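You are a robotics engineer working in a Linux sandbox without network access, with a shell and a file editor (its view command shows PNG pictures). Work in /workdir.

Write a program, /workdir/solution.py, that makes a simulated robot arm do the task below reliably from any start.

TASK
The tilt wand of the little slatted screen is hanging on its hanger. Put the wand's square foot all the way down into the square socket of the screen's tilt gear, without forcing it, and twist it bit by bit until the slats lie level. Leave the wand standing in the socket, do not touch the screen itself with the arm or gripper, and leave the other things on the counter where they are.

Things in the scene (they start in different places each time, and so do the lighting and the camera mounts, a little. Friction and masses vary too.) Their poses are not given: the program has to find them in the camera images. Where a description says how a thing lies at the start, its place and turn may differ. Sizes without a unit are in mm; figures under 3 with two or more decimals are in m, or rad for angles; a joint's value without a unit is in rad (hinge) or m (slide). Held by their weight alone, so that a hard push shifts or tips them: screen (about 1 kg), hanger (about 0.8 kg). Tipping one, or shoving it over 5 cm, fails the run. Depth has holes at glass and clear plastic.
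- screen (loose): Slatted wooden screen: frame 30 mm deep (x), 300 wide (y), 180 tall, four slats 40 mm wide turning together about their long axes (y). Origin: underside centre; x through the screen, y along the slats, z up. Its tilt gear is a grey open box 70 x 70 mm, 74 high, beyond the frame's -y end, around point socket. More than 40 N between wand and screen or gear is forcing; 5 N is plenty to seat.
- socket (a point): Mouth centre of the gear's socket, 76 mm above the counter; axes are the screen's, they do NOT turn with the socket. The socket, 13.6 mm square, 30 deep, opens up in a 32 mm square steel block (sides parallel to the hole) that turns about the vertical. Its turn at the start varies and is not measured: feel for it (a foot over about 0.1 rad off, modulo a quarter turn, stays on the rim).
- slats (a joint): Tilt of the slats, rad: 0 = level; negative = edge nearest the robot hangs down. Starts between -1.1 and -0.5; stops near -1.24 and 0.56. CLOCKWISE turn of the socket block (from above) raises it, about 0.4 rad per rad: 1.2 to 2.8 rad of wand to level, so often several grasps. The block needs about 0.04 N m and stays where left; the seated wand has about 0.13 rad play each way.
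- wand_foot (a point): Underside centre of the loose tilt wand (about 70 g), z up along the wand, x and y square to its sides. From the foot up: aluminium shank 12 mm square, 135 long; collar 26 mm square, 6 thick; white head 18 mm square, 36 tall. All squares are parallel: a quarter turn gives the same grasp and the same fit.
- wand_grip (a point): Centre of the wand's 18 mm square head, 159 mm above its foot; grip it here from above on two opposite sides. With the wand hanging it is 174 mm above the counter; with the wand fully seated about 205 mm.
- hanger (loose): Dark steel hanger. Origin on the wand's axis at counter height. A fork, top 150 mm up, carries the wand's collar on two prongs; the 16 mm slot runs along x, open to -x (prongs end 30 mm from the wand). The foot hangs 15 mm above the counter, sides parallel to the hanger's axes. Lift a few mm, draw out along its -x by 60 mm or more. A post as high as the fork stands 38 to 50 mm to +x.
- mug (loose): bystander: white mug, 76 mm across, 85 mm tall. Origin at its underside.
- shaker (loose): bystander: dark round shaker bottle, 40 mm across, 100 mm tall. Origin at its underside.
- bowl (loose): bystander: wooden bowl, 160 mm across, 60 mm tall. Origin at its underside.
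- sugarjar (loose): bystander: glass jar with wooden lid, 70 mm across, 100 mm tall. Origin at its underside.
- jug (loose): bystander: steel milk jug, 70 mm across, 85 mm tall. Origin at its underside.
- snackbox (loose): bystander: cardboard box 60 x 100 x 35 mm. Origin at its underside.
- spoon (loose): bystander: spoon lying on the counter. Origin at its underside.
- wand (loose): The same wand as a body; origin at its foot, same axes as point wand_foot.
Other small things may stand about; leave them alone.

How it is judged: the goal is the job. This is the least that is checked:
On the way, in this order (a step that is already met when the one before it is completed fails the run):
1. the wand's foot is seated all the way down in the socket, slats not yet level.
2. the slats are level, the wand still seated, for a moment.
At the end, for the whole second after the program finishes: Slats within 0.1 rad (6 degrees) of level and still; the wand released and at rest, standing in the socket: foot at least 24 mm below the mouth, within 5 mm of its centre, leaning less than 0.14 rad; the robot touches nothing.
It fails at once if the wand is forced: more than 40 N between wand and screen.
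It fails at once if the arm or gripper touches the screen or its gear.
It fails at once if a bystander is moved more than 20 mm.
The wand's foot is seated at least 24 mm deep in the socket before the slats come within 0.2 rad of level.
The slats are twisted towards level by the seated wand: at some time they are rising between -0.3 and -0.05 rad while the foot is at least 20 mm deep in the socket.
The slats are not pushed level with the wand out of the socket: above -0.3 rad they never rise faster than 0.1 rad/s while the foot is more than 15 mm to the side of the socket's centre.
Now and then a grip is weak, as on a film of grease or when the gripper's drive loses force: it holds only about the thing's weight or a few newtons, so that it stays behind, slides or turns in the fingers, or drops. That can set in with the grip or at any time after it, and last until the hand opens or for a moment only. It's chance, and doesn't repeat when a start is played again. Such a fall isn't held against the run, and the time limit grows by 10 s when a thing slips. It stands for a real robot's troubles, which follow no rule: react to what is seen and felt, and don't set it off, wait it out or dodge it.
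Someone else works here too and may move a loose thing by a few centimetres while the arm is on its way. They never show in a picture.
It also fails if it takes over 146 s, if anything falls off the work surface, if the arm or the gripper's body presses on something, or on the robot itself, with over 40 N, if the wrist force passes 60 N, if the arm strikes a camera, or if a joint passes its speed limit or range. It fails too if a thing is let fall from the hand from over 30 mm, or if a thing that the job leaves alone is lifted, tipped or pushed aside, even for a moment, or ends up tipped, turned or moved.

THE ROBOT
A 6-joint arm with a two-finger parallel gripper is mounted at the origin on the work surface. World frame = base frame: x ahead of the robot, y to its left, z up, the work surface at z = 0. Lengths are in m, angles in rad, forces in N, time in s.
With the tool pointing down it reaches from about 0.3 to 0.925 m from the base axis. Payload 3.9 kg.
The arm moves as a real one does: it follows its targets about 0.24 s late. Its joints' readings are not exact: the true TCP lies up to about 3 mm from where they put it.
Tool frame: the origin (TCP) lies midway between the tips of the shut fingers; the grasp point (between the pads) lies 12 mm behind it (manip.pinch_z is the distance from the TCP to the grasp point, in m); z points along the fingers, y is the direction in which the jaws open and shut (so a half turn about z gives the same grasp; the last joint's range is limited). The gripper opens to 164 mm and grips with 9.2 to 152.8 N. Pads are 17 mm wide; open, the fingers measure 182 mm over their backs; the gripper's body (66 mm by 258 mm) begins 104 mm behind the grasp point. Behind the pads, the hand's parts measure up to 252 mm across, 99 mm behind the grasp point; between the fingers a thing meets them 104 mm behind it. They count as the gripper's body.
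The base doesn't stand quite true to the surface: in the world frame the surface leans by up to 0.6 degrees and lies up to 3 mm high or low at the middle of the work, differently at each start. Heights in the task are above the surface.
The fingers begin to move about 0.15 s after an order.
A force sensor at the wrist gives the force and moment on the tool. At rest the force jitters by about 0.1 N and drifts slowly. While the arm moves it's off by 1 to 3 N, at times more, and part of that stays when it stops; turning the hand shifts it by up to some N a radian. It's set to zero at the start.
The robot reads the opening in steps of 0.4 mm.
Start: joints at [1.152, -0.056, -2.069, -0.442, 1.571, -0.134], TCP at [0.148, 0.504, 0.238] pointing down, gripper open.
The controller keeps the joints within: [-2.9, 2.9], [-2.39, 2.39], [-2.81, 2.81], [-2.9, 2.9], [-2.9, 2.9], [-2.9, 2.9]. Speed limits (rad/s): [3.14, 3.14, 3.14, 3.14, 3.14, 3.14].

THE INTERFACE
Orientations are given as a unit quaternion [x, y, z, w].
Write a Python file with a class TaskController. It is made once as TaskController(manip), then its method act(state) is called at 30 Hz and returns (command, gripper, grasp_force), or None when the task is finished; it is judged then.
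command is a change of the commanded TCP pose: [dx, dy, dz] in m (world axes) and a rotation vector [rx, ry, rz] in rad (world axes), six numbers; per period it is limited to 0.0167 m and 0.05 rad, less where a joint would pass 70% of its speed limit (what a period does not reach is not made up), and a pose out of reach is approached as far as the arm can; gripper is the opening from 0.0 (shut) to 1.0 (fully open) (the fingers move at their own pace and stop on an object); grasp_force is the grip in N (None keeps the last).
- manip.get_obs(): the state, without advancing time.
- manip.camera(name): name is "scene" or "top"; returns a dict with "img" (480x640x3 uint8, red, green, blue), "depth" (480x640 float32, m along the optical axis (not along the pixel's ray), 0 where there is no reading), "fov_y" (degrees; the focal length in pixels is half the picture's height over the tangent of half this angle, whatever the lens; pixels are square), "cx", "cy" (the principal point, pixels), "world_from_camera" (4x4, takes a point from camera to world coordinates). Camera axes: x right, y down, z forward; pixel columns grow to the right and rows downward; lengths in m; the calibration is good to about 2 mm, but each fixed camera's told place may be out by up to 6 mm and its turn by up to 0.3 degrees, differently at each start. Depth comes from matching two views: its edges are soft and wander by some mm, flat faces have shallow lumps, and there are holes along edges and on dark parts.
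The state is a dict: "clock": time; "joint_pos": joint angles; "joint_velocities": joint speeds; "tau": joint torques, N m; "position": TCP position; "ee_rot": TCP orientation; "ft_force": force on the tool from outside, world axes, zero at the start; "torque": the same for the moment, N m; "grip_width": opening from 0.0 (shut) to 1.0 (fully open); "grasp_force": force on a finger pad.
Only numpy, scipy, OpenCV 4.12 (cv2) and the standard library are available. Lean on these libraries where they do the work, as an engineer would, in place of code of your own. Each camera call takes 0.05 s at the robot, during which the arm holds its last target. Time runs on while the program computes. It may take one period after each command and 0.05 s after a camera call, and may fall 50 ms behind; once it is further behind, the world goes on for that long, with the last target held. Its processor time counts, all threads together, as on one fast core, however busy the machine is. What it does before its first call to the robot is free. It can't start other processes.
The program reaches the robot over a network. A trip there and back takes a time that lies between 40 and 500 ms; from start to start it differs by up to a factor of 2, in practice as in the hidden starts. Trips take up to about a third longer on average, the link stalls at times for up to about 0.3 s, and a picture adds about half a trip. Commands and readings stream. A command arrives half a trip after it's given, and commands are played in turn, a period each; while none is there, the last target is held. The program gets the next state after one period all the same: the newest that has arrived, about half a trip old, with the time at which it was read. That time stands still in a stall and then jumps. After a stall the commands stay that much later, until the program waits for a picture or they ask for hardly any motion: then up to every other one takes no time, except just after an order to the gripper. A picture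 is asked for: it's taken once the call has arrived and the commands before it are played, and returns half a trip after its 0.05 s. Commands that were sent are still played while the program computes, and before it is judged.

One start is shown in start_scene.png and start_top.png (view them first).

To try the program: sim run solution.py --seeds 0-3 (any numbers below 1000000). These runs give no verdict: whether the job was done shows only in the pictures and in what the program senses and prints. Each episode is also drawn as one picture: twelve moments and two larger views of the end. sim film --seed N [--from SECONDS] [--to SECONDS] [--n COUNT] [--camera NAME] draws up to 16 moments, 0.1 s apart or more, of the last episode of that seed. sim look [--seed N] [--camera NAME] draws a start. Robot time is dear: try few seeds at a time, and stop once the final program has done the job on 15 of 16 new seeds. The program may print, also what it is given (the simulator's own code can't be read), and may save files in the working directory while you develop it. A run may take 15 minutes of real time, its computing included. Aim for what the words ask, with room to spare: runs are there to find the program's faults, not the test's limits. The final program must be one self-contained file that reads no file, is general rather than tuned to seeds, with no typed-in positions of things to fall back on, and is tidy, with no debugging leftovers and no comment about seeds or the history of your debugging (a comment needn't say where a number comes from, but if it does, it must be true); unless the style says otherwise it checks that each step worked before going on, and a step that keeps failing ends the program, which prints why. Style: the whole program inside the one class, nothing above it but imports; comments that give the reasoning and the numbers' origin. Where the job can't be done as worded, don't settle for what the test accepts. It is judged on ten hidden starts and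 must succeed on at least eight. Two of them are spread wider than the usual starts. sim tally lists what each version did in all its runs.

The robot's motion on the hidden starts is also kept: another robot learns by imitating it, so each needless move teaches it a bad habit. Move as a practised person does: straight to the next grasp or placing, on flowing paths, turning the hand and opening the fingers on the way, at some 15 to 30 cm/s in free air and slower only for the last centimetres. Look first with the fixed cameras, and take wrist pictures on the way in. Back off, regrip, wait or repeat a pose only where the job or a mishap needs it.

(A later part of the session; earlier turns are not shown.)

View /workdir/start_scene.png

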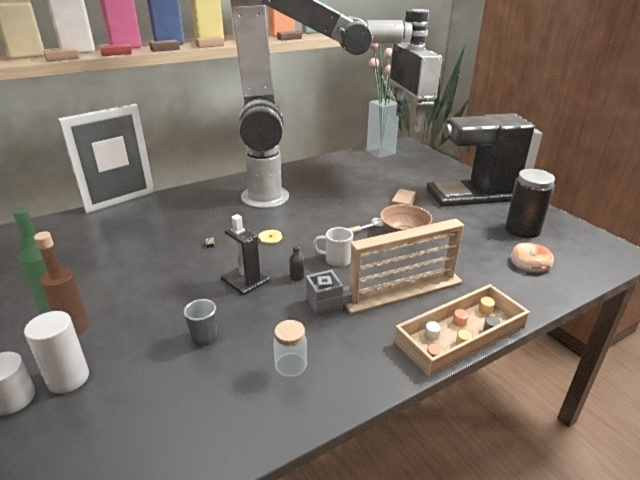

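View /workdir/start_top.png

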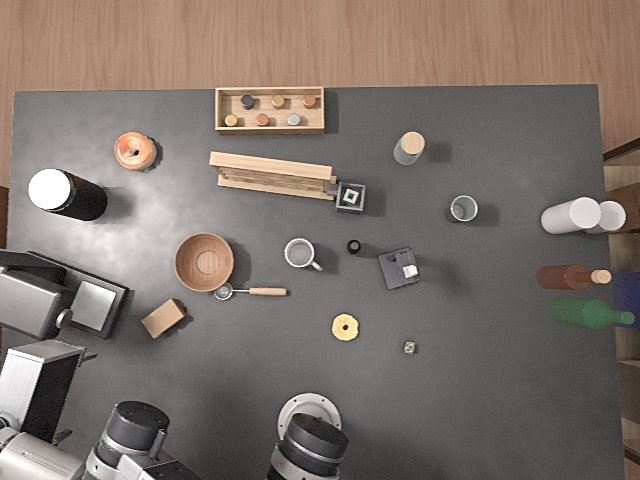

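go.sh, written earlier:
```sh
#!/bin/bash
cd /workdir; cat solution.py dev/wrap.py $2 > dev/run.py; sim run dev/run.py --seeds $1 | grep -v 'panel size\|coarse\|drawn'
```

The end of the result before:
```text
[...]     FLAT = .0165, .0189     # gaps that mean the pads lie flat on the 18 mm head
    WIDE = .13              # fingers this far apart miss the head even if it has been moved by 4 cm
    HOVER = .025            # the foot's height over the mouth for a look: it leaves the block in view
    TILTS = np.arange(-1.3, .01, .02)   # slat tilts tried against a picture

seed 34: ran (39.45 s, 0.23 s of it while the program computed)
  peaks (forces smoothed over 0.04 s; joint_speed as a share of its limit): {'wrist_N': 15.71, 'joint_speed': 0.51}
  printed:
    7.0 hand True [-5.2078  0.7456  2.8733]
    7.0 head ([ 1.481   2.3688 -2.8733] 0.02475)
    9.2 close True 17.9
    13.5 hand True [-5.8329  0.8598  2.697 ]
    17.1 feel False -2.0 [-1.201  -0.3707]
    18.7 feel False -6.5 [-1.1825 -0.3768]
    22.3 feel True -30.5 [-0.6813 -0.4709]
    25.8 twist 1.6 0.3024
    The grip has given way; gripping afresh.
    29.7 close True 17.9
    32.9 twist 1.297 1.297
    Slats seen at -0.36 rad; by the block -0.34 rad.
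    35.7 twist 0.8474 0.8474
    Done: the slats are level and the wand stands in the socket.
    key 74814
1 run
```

```bash
cd /workdir && cp solution.py dev/v5.py && sim run solution.py --seeds 100-103; ls -t pics | head -4
```

```text
seed 100: ran (32.68 s, 0.32 s of it while the program computed)
  peaks (forces smoothed over 0.04 s; joint_speed as a share of its limit): {'wrist_N': 14.72, 'joint_speed': 0.26}
  printed:
    Slats seen at -0.32 rad; by the block -0.29 rad.
    Done: the slats are level and the wand stands in the socket.
seed 101: ran (28.56 s, 0.17 s of it while the program computed)
  peaks (forces smoothed over 0.04 s; joint_speed as a share of its limit): {'wrist_N': 11.22, 'joint_speed': 0.26}
  printed:
    Slats seen at -0.36 rad; by the block -0.36 rad.
    Done: the slats are level and the wand stands in the socket.
seed 102: ran (35.46 s, 0.18 s of it while the program computed)
  peaks (forces smoothed over 0.04 s; joint_speed as a share of its limit): {'wrist_N': 14.98, 'joint_speed': 0.26}
  printed:
    Slats seen at -0.30 rad; by the block -0.32 rad.
    Done: the slats are level and the wand stands in the socket.
seed 103: ran (35.25 s, 0.22 s of it while the program computed)
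  peaks (forces smoothed over 0.04 s; joint_speed as a share of its limit): {'wrist_N': 15.17, 'joint_speed': 0.26}
  printed:
    Slats seen at -0.44 rad; by the block -0.47 rad.
    Done: the slats are level and the wand stands in the socket.
seed 100 drawn, picture: /workdir/pics/film_55_100.png
seed 101 drawn, picture: /workdir/pics/film_55_101.png
seed 102 drawn, picture: /workdir/pics/film_55_102.png
seed 103 drawn, picture: /workdir/pics/film_55_103.png
4 run
film_55_103.png
film_55_102.png
film_55_101.png
film_55_100.png
```

```bash
cd /workdir && cat > dev/ends.py <<'E'
import sys,glob,cv2,numpy as np,os
ims=[]
for s in sys.argv[1:]:
    f=max(glob.glob('/workdir/pics/film_*_%s.png'%s),key=os.path.getmtime); im=cv2.imread(f)
    c=cv2.resize(im[820:1060,800:1100],None,fx=2.2,fy=2.2,interpolation=cv2.INTER_CUBIC); cv2.putText(c,s,(8,28),0,1,(0,255,255),2); ims.append(c)
while len(ims)%2: ims.append(ims[0]*0)
cv2.imwrite('/workdir/pics/a.png',np.vstack([np.hstack(ims[i:i+2]) for i in range(0,len(ims),2)]))
E
python3 dev/ends.py 100 101 102 103
```

View /workdir/pics/a.png

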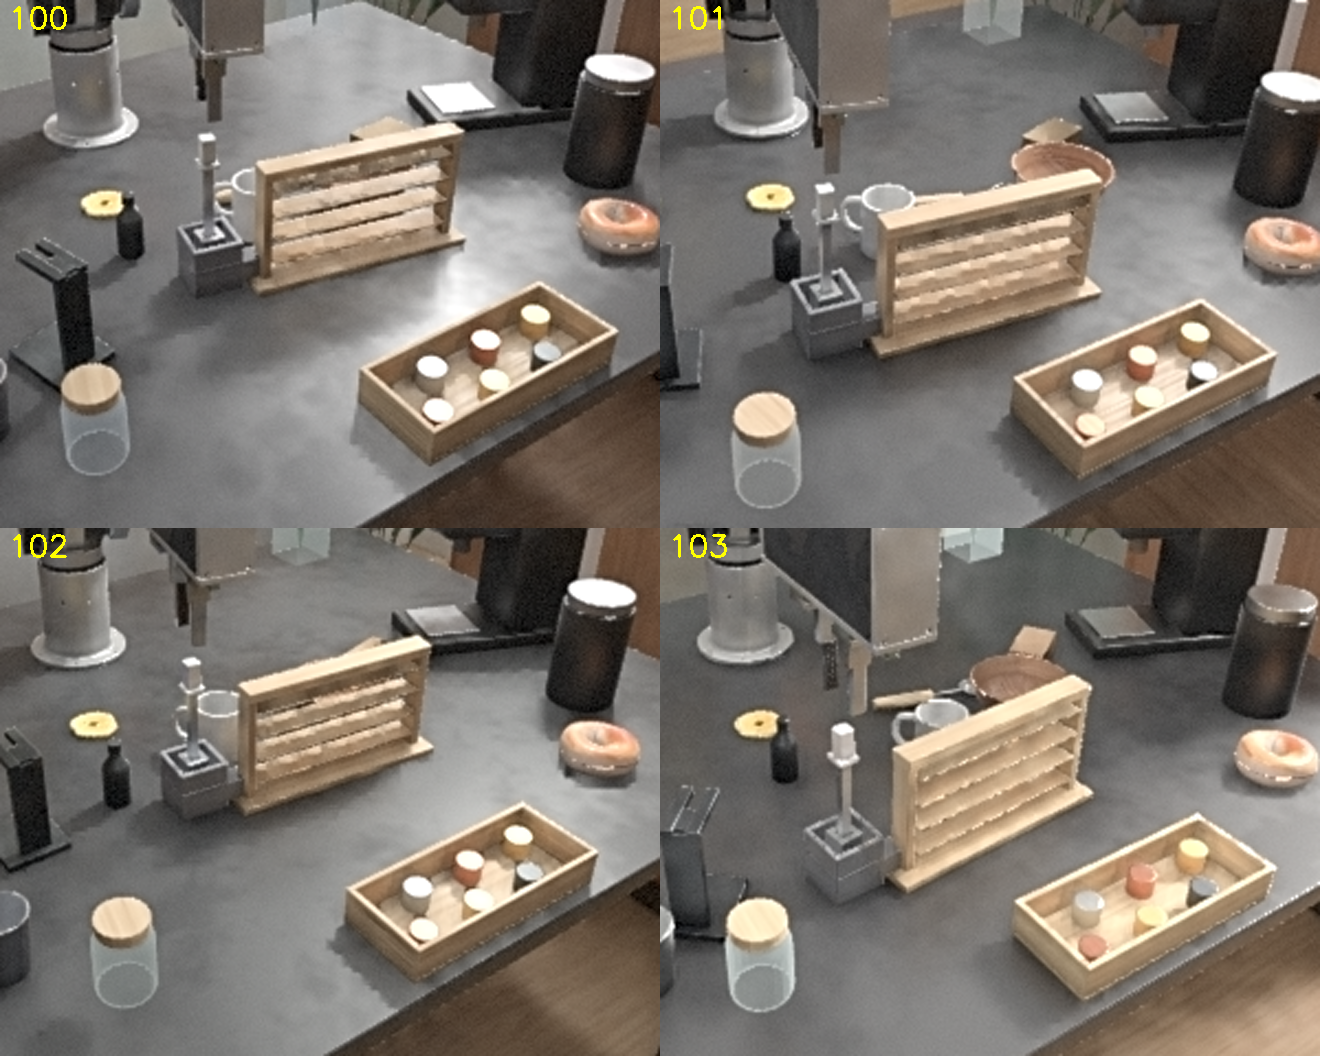

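```bash
cd /workdir && sim run solution.py --seeds 104-109 | grep -v drawn; python3 dev/ends.py 104 105 106 107 108 109
```

View /workdir/pics/a.png

```text
seed 104: ran (45.6 s, 0.23 s of it while the program computed)
  peaks (forces smoothed over 0.04 s; joint_speed as a share of its limit): {'wrist_N': 13.26, 'joint_speed': 0.26}
  printed:
    The grip on the wand did not hold; trying again.
    The grip on the wand did not hold; trying again.
    Slats seen at -0.34 rad; by the block -0.36 rad.
    Done: the slats are level and the wand stands in the socket.
seed 105: ran (37.42 s, 0.28 s of it while the program computed)
  peaks (forces smoothed over 0.04 s; joint_speed as a share of its limit): {'wrist_N': 12.16, 'joint_speed': 0.42}
  printed:
    Slats seen at -0.44 rad; by the block -0.43 rad.
    Done: the slats are level and the wand stands in the socket.
seed 106: ran (34.0 s, 0.32 s of it while the program computed)
  peaks (forces smoothed over 0.04 s; joint_speed as a share of its limit): {'wrist_N': 12.05, 'joint_speed': 0.42}
  printed:
    Slats seen at -0.44 rad; by the block -0.47 rad.
    Done: the slats are level and the wand stands in the socket.
seed 107: ran (38.11 s, 0.2 s of it while the program computed)
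  peaks (forces smoothed over 0.04 s; joint_speed as a share of its limit): {'wrist_N': 13.66, 'joint_speed': 0.42}
  printed:
    Slats seen at -0.44 rad; by the block -0.43 rad.
    Done: the slats are level and the wand stands in the socket.
seed 108: ran (31.34 s, 0.15 s of it while the program computed)
  peaks (forces smoothed over 0.04 s; joint_speed as a share of its limit): {'wrist_N': 13.62, 'joint_speed': 0.25}
  printed:
    Slats seen at -0.26 rad; by the block -0.32 rad.
    Done: the slats are level and the wand stands in the socket.
seed 109: ran (38.69 s, 0.17 s of it while the program computed)
  peaks (forces smoothed over 0.04 s; joint_speed as a share of its limit): {'wrist_N': 11.99, 'joint_speed': 0.42}
  printed:
    Slats seen at -0.50 rad; by the block -0.54 rad.
    Done: the slats are level and the wand stands in the socket.
6 run
```

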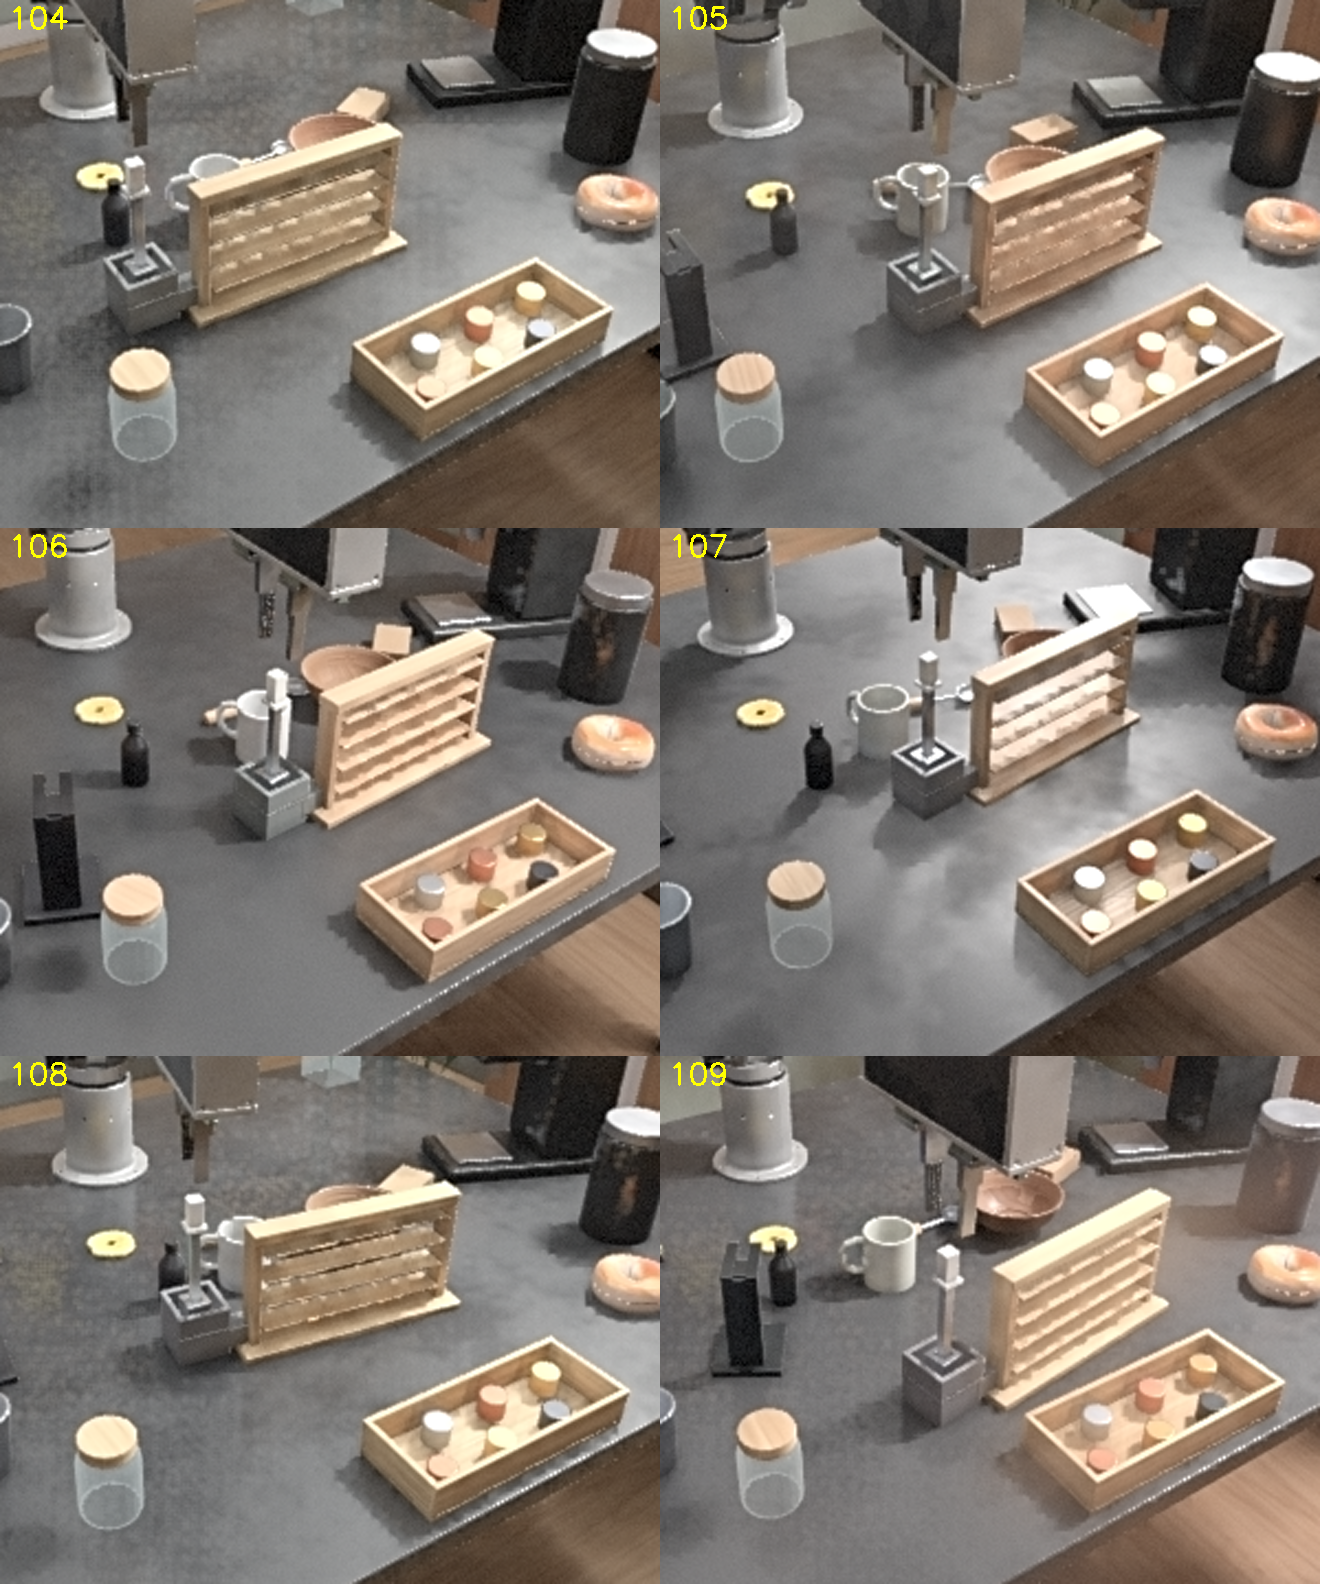

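```bash
cd /workdir && sim film --seed 104 --from 7 --to 22 --n 16 --camera scene; cp $(ls -t pics/part_*_104.png | head -1) pics/b.png
```

View /workdir/pics/b.png

```text
picture: /workdir/pics/part_4_104.png
```

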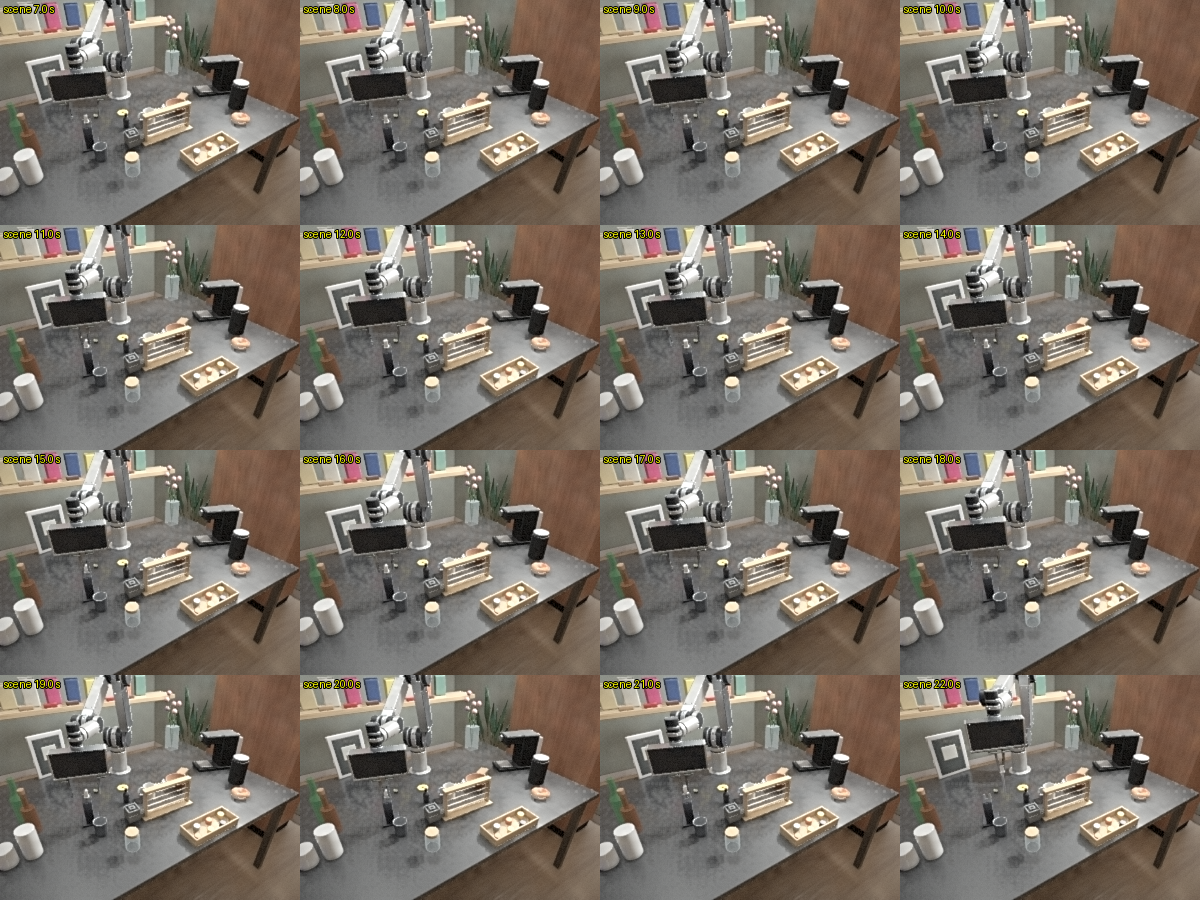

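```bash
cd /workdir && dev/go.sh 104; python3 - <<'E'
import pickle,numpy as np,glob,os
d=pickle.load(open(max(glob.glob('/workdir/data/r_*'),key=os.path.getmtime),'rb'))
L=d['log']
for i,l in enumerate(L):
    st=l[3]
    if 'fetch' in l[0] and st['grip_width']*164<32 and l[4][1]==0 and l[1][2]<.19 and st['position'][2]<.17: print('%.2f'%st['clock'],l[0].split('/')[-2:],'%.4f'%l[1][2],'%.1f %.1f'%(st['grip_width']*164,st['grasp_force']),np.round(st['ft_force'],1),np.round(st['torque'],2))
E
```

```text
seed 104: ran (40.63 s, 0.18 s of it while the program computed)
  peaks (forces smoothed over 0.04 s; joint_speed as a share of its limit): {'wrist_N': 13.2, 'joint_speed': 0.26}
  printed:
    7.5 hand True [-1.0325  4.4995 -0.8423]
    7.5 head ([ 3.7323 -1.5505  0.8423] -0.04791)
    9.7 close True 17.9
    The grip on the wand did not hold; trying again.
    13.0 hand True [-1.1391  4.5082 -1.0257]
    13.0 head ([-0.5742  0.3151  0.1833] -0.05152)
    15.1 close True 17.9
    19.0 hand True [-0.9556  3.8723 -1.0392]
    21.4 feel True 0.5 [0.2137 0.7844]
    26.0 corner True
    27.7 feel False -6.1 [ 1.1054 -0.4184]
    30.7 feel True -29.4 [ 1.3862 -1.0754]
    34.0 twist 0.585 0.585
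    Slats seen at -0.34 rad; by the block -0.36 rad.
    36.8 twist 0.91 0.91
    Done: the slats are level and the wand stands in the socket.
    key 540
1 run
9.55 ['close', 'pause'] 0.1602 27.1 0.0 [-0.3 -0.5  0.3] [-0.02 -0.    0.  ]
9.58 ['close', 'pause'] 0.1602 22.3 0.0 [-0.5 -0.4  0.3] [-0.02  0.01  0.  ]
9.62 ['close', 'pause'] 0.1602 17.9 47.1 [-1.1 -0.9  0.6] [-0.12  0.09 -0.02]
9.63 ['close', 'pause'] 0.1602 17.9 50.0 [-0.3 -0.4  0.3] [-0.04  0.   -0.  ]
9.67 ['fetch', 'until'] 0.1603 17.9 50.0 [-0.3 -0.4  0.2] [-0.03 -0.    0.01]
9.70 ['fetch', 'until'] 0.1604 17.9 50.0 [-0.4 -0.4  0.2] [-0.03 -0.01  0.  ]
9.73 ['fetch', 'until'] 0.1607 17.9 50.0 [-0.3 -0.4  0.3] [-0.02  0.01  0.01]
9.77 ['fetch', 'until'] 0.1613 17.9 50.0 [-0.4 -0.5  0.2] [-0.03  0.   -0.01]
9.80 ['fetch', 'until'] 0.1624 17.9 50.0 [-0.4 -0.4  0.3] [-0.02 -0.    0.  ]
9.83 ['fetch', 'until'] 0.1634 17.9 21.1 [-0.3 -0.4 -0. ] [-0.03 -0.01  0.01]
9.83 ['fetch', 'until'] 0.1641 17.9 21.1 [-0.3 -0.4 -0. ] [-0.03 -0.01  0.01]
9.83 ['fetch', 'until'] 0.1647 17.9 21.1 [-0.3 -0.4 -0. ] [-0.03 -0.01  0.01]
9.86 ['fetch', 'until'] 0.1652 17.9 9.0 [-0.2 -0.2  0.2] [ 0.01 -0.    0.  ]
9.89 ['fetch', 'until'] 0.1655 17.9 4.4 [-0.2 -0.4  0. ] [ 0.   -0.02  0.01]
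9.93 ['fetch', 'until'] 0.1657 17.9 3.7 [-0.3 -0.4  0.2] [ 0.   -0.02  0.01]
14.92 ['close', 'pause'] 0.1604 28.6 0.0 [-0.4 -0.3  0.2] [-0.04  0.01  0.01]
14.95 ['close', 'pause'] 0.1604 23.5 0.0 [-0.3 -0.2  0.4] [-0.02  0.01  0.01]
14.98 ['close', 'pause'] 0.1604 18.7 0.0 [-0.5 -0.3  0.3] [-0.01 -0.    0.  ]
15.02 ['close', 'pause'] 0.1604 17.9 50.0 [-0.5 -0.1  0.4] [ 0.   -0.01 -0.  ]
15.05 ['close', 'pause'] 0.1604 17.9 50.0 [-0.5 -0.3  0.3] [ 0.   -0.01  0.  ]
15.12 ['fetch', 'until'] 0.1605 17.9 50.0 [-0.5 -0.3  0.4] [ 0.   -0.01  0.  ]
15.16 ['fetch', 'until'] 0.1606 17.9 50.0 [-0.5 -0.4  0.5] [ 0.   -0.01  0.  ]
15.19 ['fetch', 'until'] 0.1609 17.9 50.0 [-0.5 -0.3  0.3] [0.   0.01 0.  ]
15.22 ['fetch', 'until'] 0.1616 17.9 50.0 [-0.4 -0.3  0.4] [0.   0.01 0.01]
15.26 ['fetch', 'until'] 0.1626 17.9 50.0 [-0.4 -0.2  0.3] [ 0.01 -0.01  0.  ]
15.29 ['fetch', 'until'] 0.1643 17.9 50.0 [-0.4 -0.2  0.3] [ 0.   -0.    0.01]
15.32 ['fetch', 'until'] 0.1665 17.9 50.0 [-0.4 -0.3  0.5] [-0.01 -0.01 -0.  ]
15.35 ['fetch', 'until'] 0.1694 17.9 50.0 [-0.4 -0.2  0.4] [-0.    0.01  0.01]
15.38 ['fetch', 'until'] 0.1729 17.9 50.0 [-0.5 -0.2  0.4] [ 0.   -0.01  0.  ]
15.42 ['fetch', 'until'] 0.1771 17.9 50.0 [-0.4 -0.2  0.4] [ 0.   -0.01  0.  ]
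15.45 ['fetch', 'until'] 0.1819 17.9 50.0 [-0.5 -0.2  0.3] [ 0.01 -0.    0.01]
15.48 ['fetch', 'until'] 0.1873 17.9 50.0 [-0.4 -0.4  0.5] [-0.01  0.01  0.  ]
```

```bash
cd /workdir && cmp solution.py dev/v5.py && sim run solution.py --seeds 110-115 | grep -v drawn; python3 dev/ends.py 110 111 112 113 114 115
```

View /workdir/pics/a.png

```text
seed 110: ran (34.26 s, 0.25 s of it while the program computed)
  peaks (forces smoothed over 0.04 s; joint_speed as a share of its limit): {'wrist_N': 11.75, 'joint_speed': 0.41}
  printed:
    Slats seen at -0.36 rad; by the block -0.38 rad.
    Done: the slats are level and the wand stands in the socket.
seed 111: ran (38.17 s, 0.14 s of it while the program computed)
  peaks (forces smoothed over 0.04 s; joint_speed as a share of its limit): {'wrist_N': 11.57, 'joint_speed': 0.42}
  printed:
    Slats seen at -0.48 rad; by the block -0.48 rad.
    Done: the slats are level and the wand stands in the socket.
seed 112: ran (49.05 s, 0.21 s of it while the program computed)
  peaks (forces smoothed over 0.04 s; joint_speed as a share of its limit): {'wrist_N': 13.15, 'joint_speed': 0.42}
  printed:
    The grip on the wand did not hold; trying again.
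    The grip on the wand did not hold; trying again.
    Slats seen at -0.52 rad; by the block -0.51 rad.
    Slats seen at -0.50 rad; by the block -0.50 rad.
    The grip has given way; gripping afresh.
    Done: the slats are level and the wand stands in the socket.
seed 113: ran (35.26 s, 0.17 s of it while the program computed)
  peaks (forces smoothed over 0.04 s; joint_speed as a share of its limit): {'wrist_N': 12.63, 'joint_speed': 0.26}
  printed:
    The grip on the wand did not hold; trying again.
    Slats seen at -0.36 rad; by the block -0.38 rad.
    Done: the slats are level and the wand stands in the socket.
seed 114: ran (33.12 s, 0.17 s of it while the program computed)
  peaks (forces smoothed over 0.04 s; joint_speed as a share of its limit): {'wrist_N': 12.82, 'joint_speed': 0.41}
  printed:
    Slats seen at -0.38 rad; by the block -0.41 rad.
    Done: the slats are level and the wand stands in the socket.
seed 115: ran (37.94 s, 0.16 s of it while the program computed)
  peaks (forces smoothed over 0.04 s; joint_speed as a share of its limit): {'wrist_N': 13.93, 'joint_speed': 0.45}
  printed:
    Slats seen at -0.48 rad; by the block -0.48 rad.
    Done: the slats are level and the wand stands in the socket.
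6 run
```

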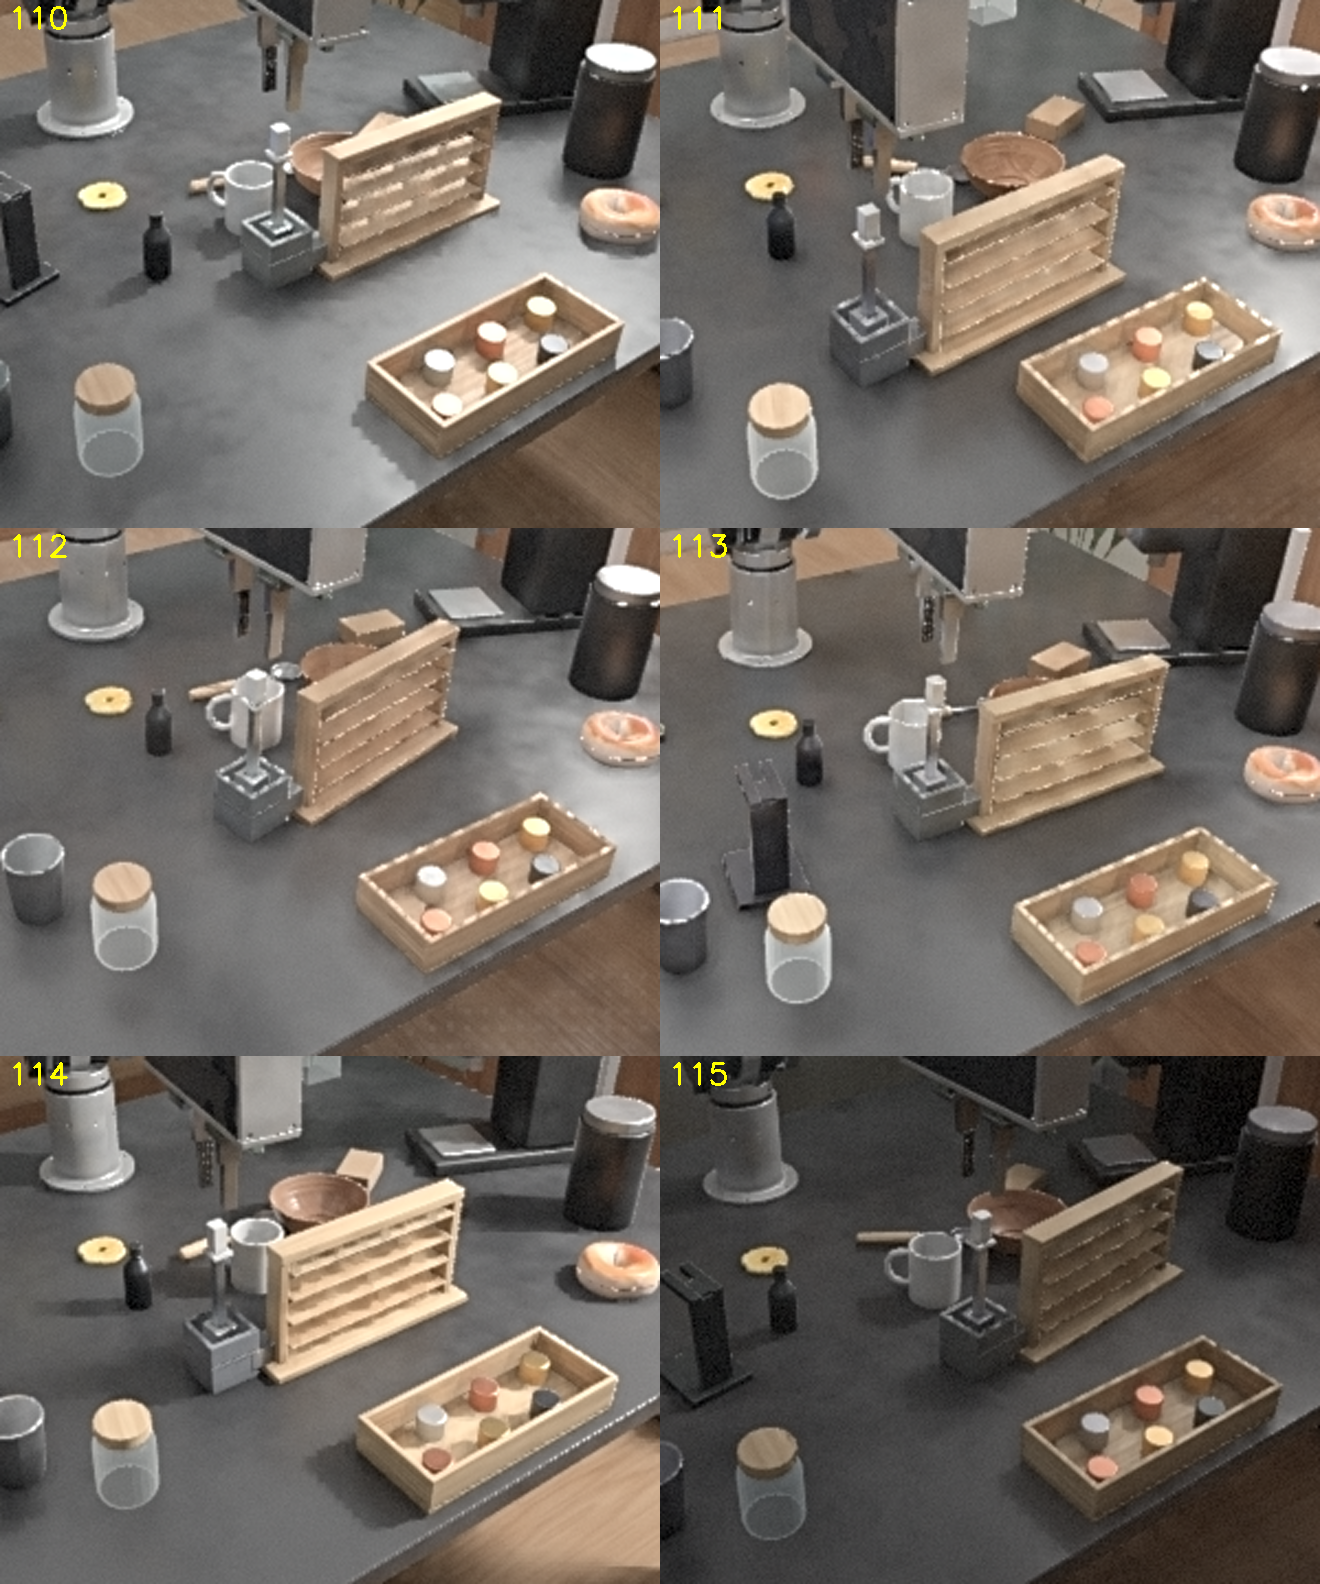

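```bash
cd /workdir && sim tally | tail -9; grep -n -i "seed\|debug\|open(\|pickle\|TODO" solution.py; head -10 solution.py; python3 - <<'E'
import ast
t=ast.parse(open('/workdir/solution.py').read()); print([type(n).__name__ for n in t.body])
c=t.body[-1]; src=open('/workdir/solution.py').read()
print('unused:',[f.name for f in c.body if isinstance(f,ast.FunctionDef) and 'self.'+f.name not in src])
E
```

```text
version 11, dev/run.py: 1 runs, on seeds 29; peak wrist force 45 N, highest fall 0 mm, largest shift of a thing to be left alone 0 mm
version 12, dev/run.py: 1 runs, on seeds 30; peak wrist force 10 N, highest fall 0 mm, largest shift of a thing to be left alone 0 mm
version 13, dev/run.py: 1 runs, on seeds 31; peak wrist force 14 N, highest fall 0 mm, largest shift of a thing to be left alone 0 mm
version 14, dev/run.py: 1 runs, on seeds 29; peak wrist force 12 N, highest fall 3 mm, largest shift of a thing to be left alone 0 mm
version 15, dev/run.py: 4 runs, on seeds 31-34; peak wrist force 16 N, highest fall 0 mm, largest shift of a thing to be left alone 0 mm
version 16, dev/run.py: 1 runs, on seeds 34; peak wrist force 16 N, highest fall 0 mm, largest shift of a thing to be left alone 0 mm
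version 17, dev/run.py: 1 runs, on seeds 34; peak wrist force 16 N, highest fall 0 mm, largest shift of a thing to be left alone 0 mm
version 18, solution.py as it stands: 16 runs, on seeds 100-115; peak wrist force 15 N, highest fall 0 mm, largest shift of a thing to be left alone 1 mm
version 19, dev/run.py: 1 runs, on seeds 104; peak wrist force 13 N, highest fall 0 mm, largest shift of a thing to be left alone 0 mm
74:        yield from self.open(.05)
148:            yield from self.open(self.WIDE)
333:            yield from self.open(.056)
458:    def open(self, gap):
from types import SimpleNamespace

import cv2
import numpy as np
from scipy.interpolate import BSpline
from scipy.ndimage import gaussian_filter1d
from scipy.optimize import least_squares
from scipy.spatial.transform import Rotation
from scipy.special import ndtr

['ImportFrom', 'Import', 'Import', 'ImportFrom', 'ImportFrom', 'ImportFrom', 'ImportFrom', 'ImportFrom', 'ClassDef']
unused: ['__init__', 'act']
```

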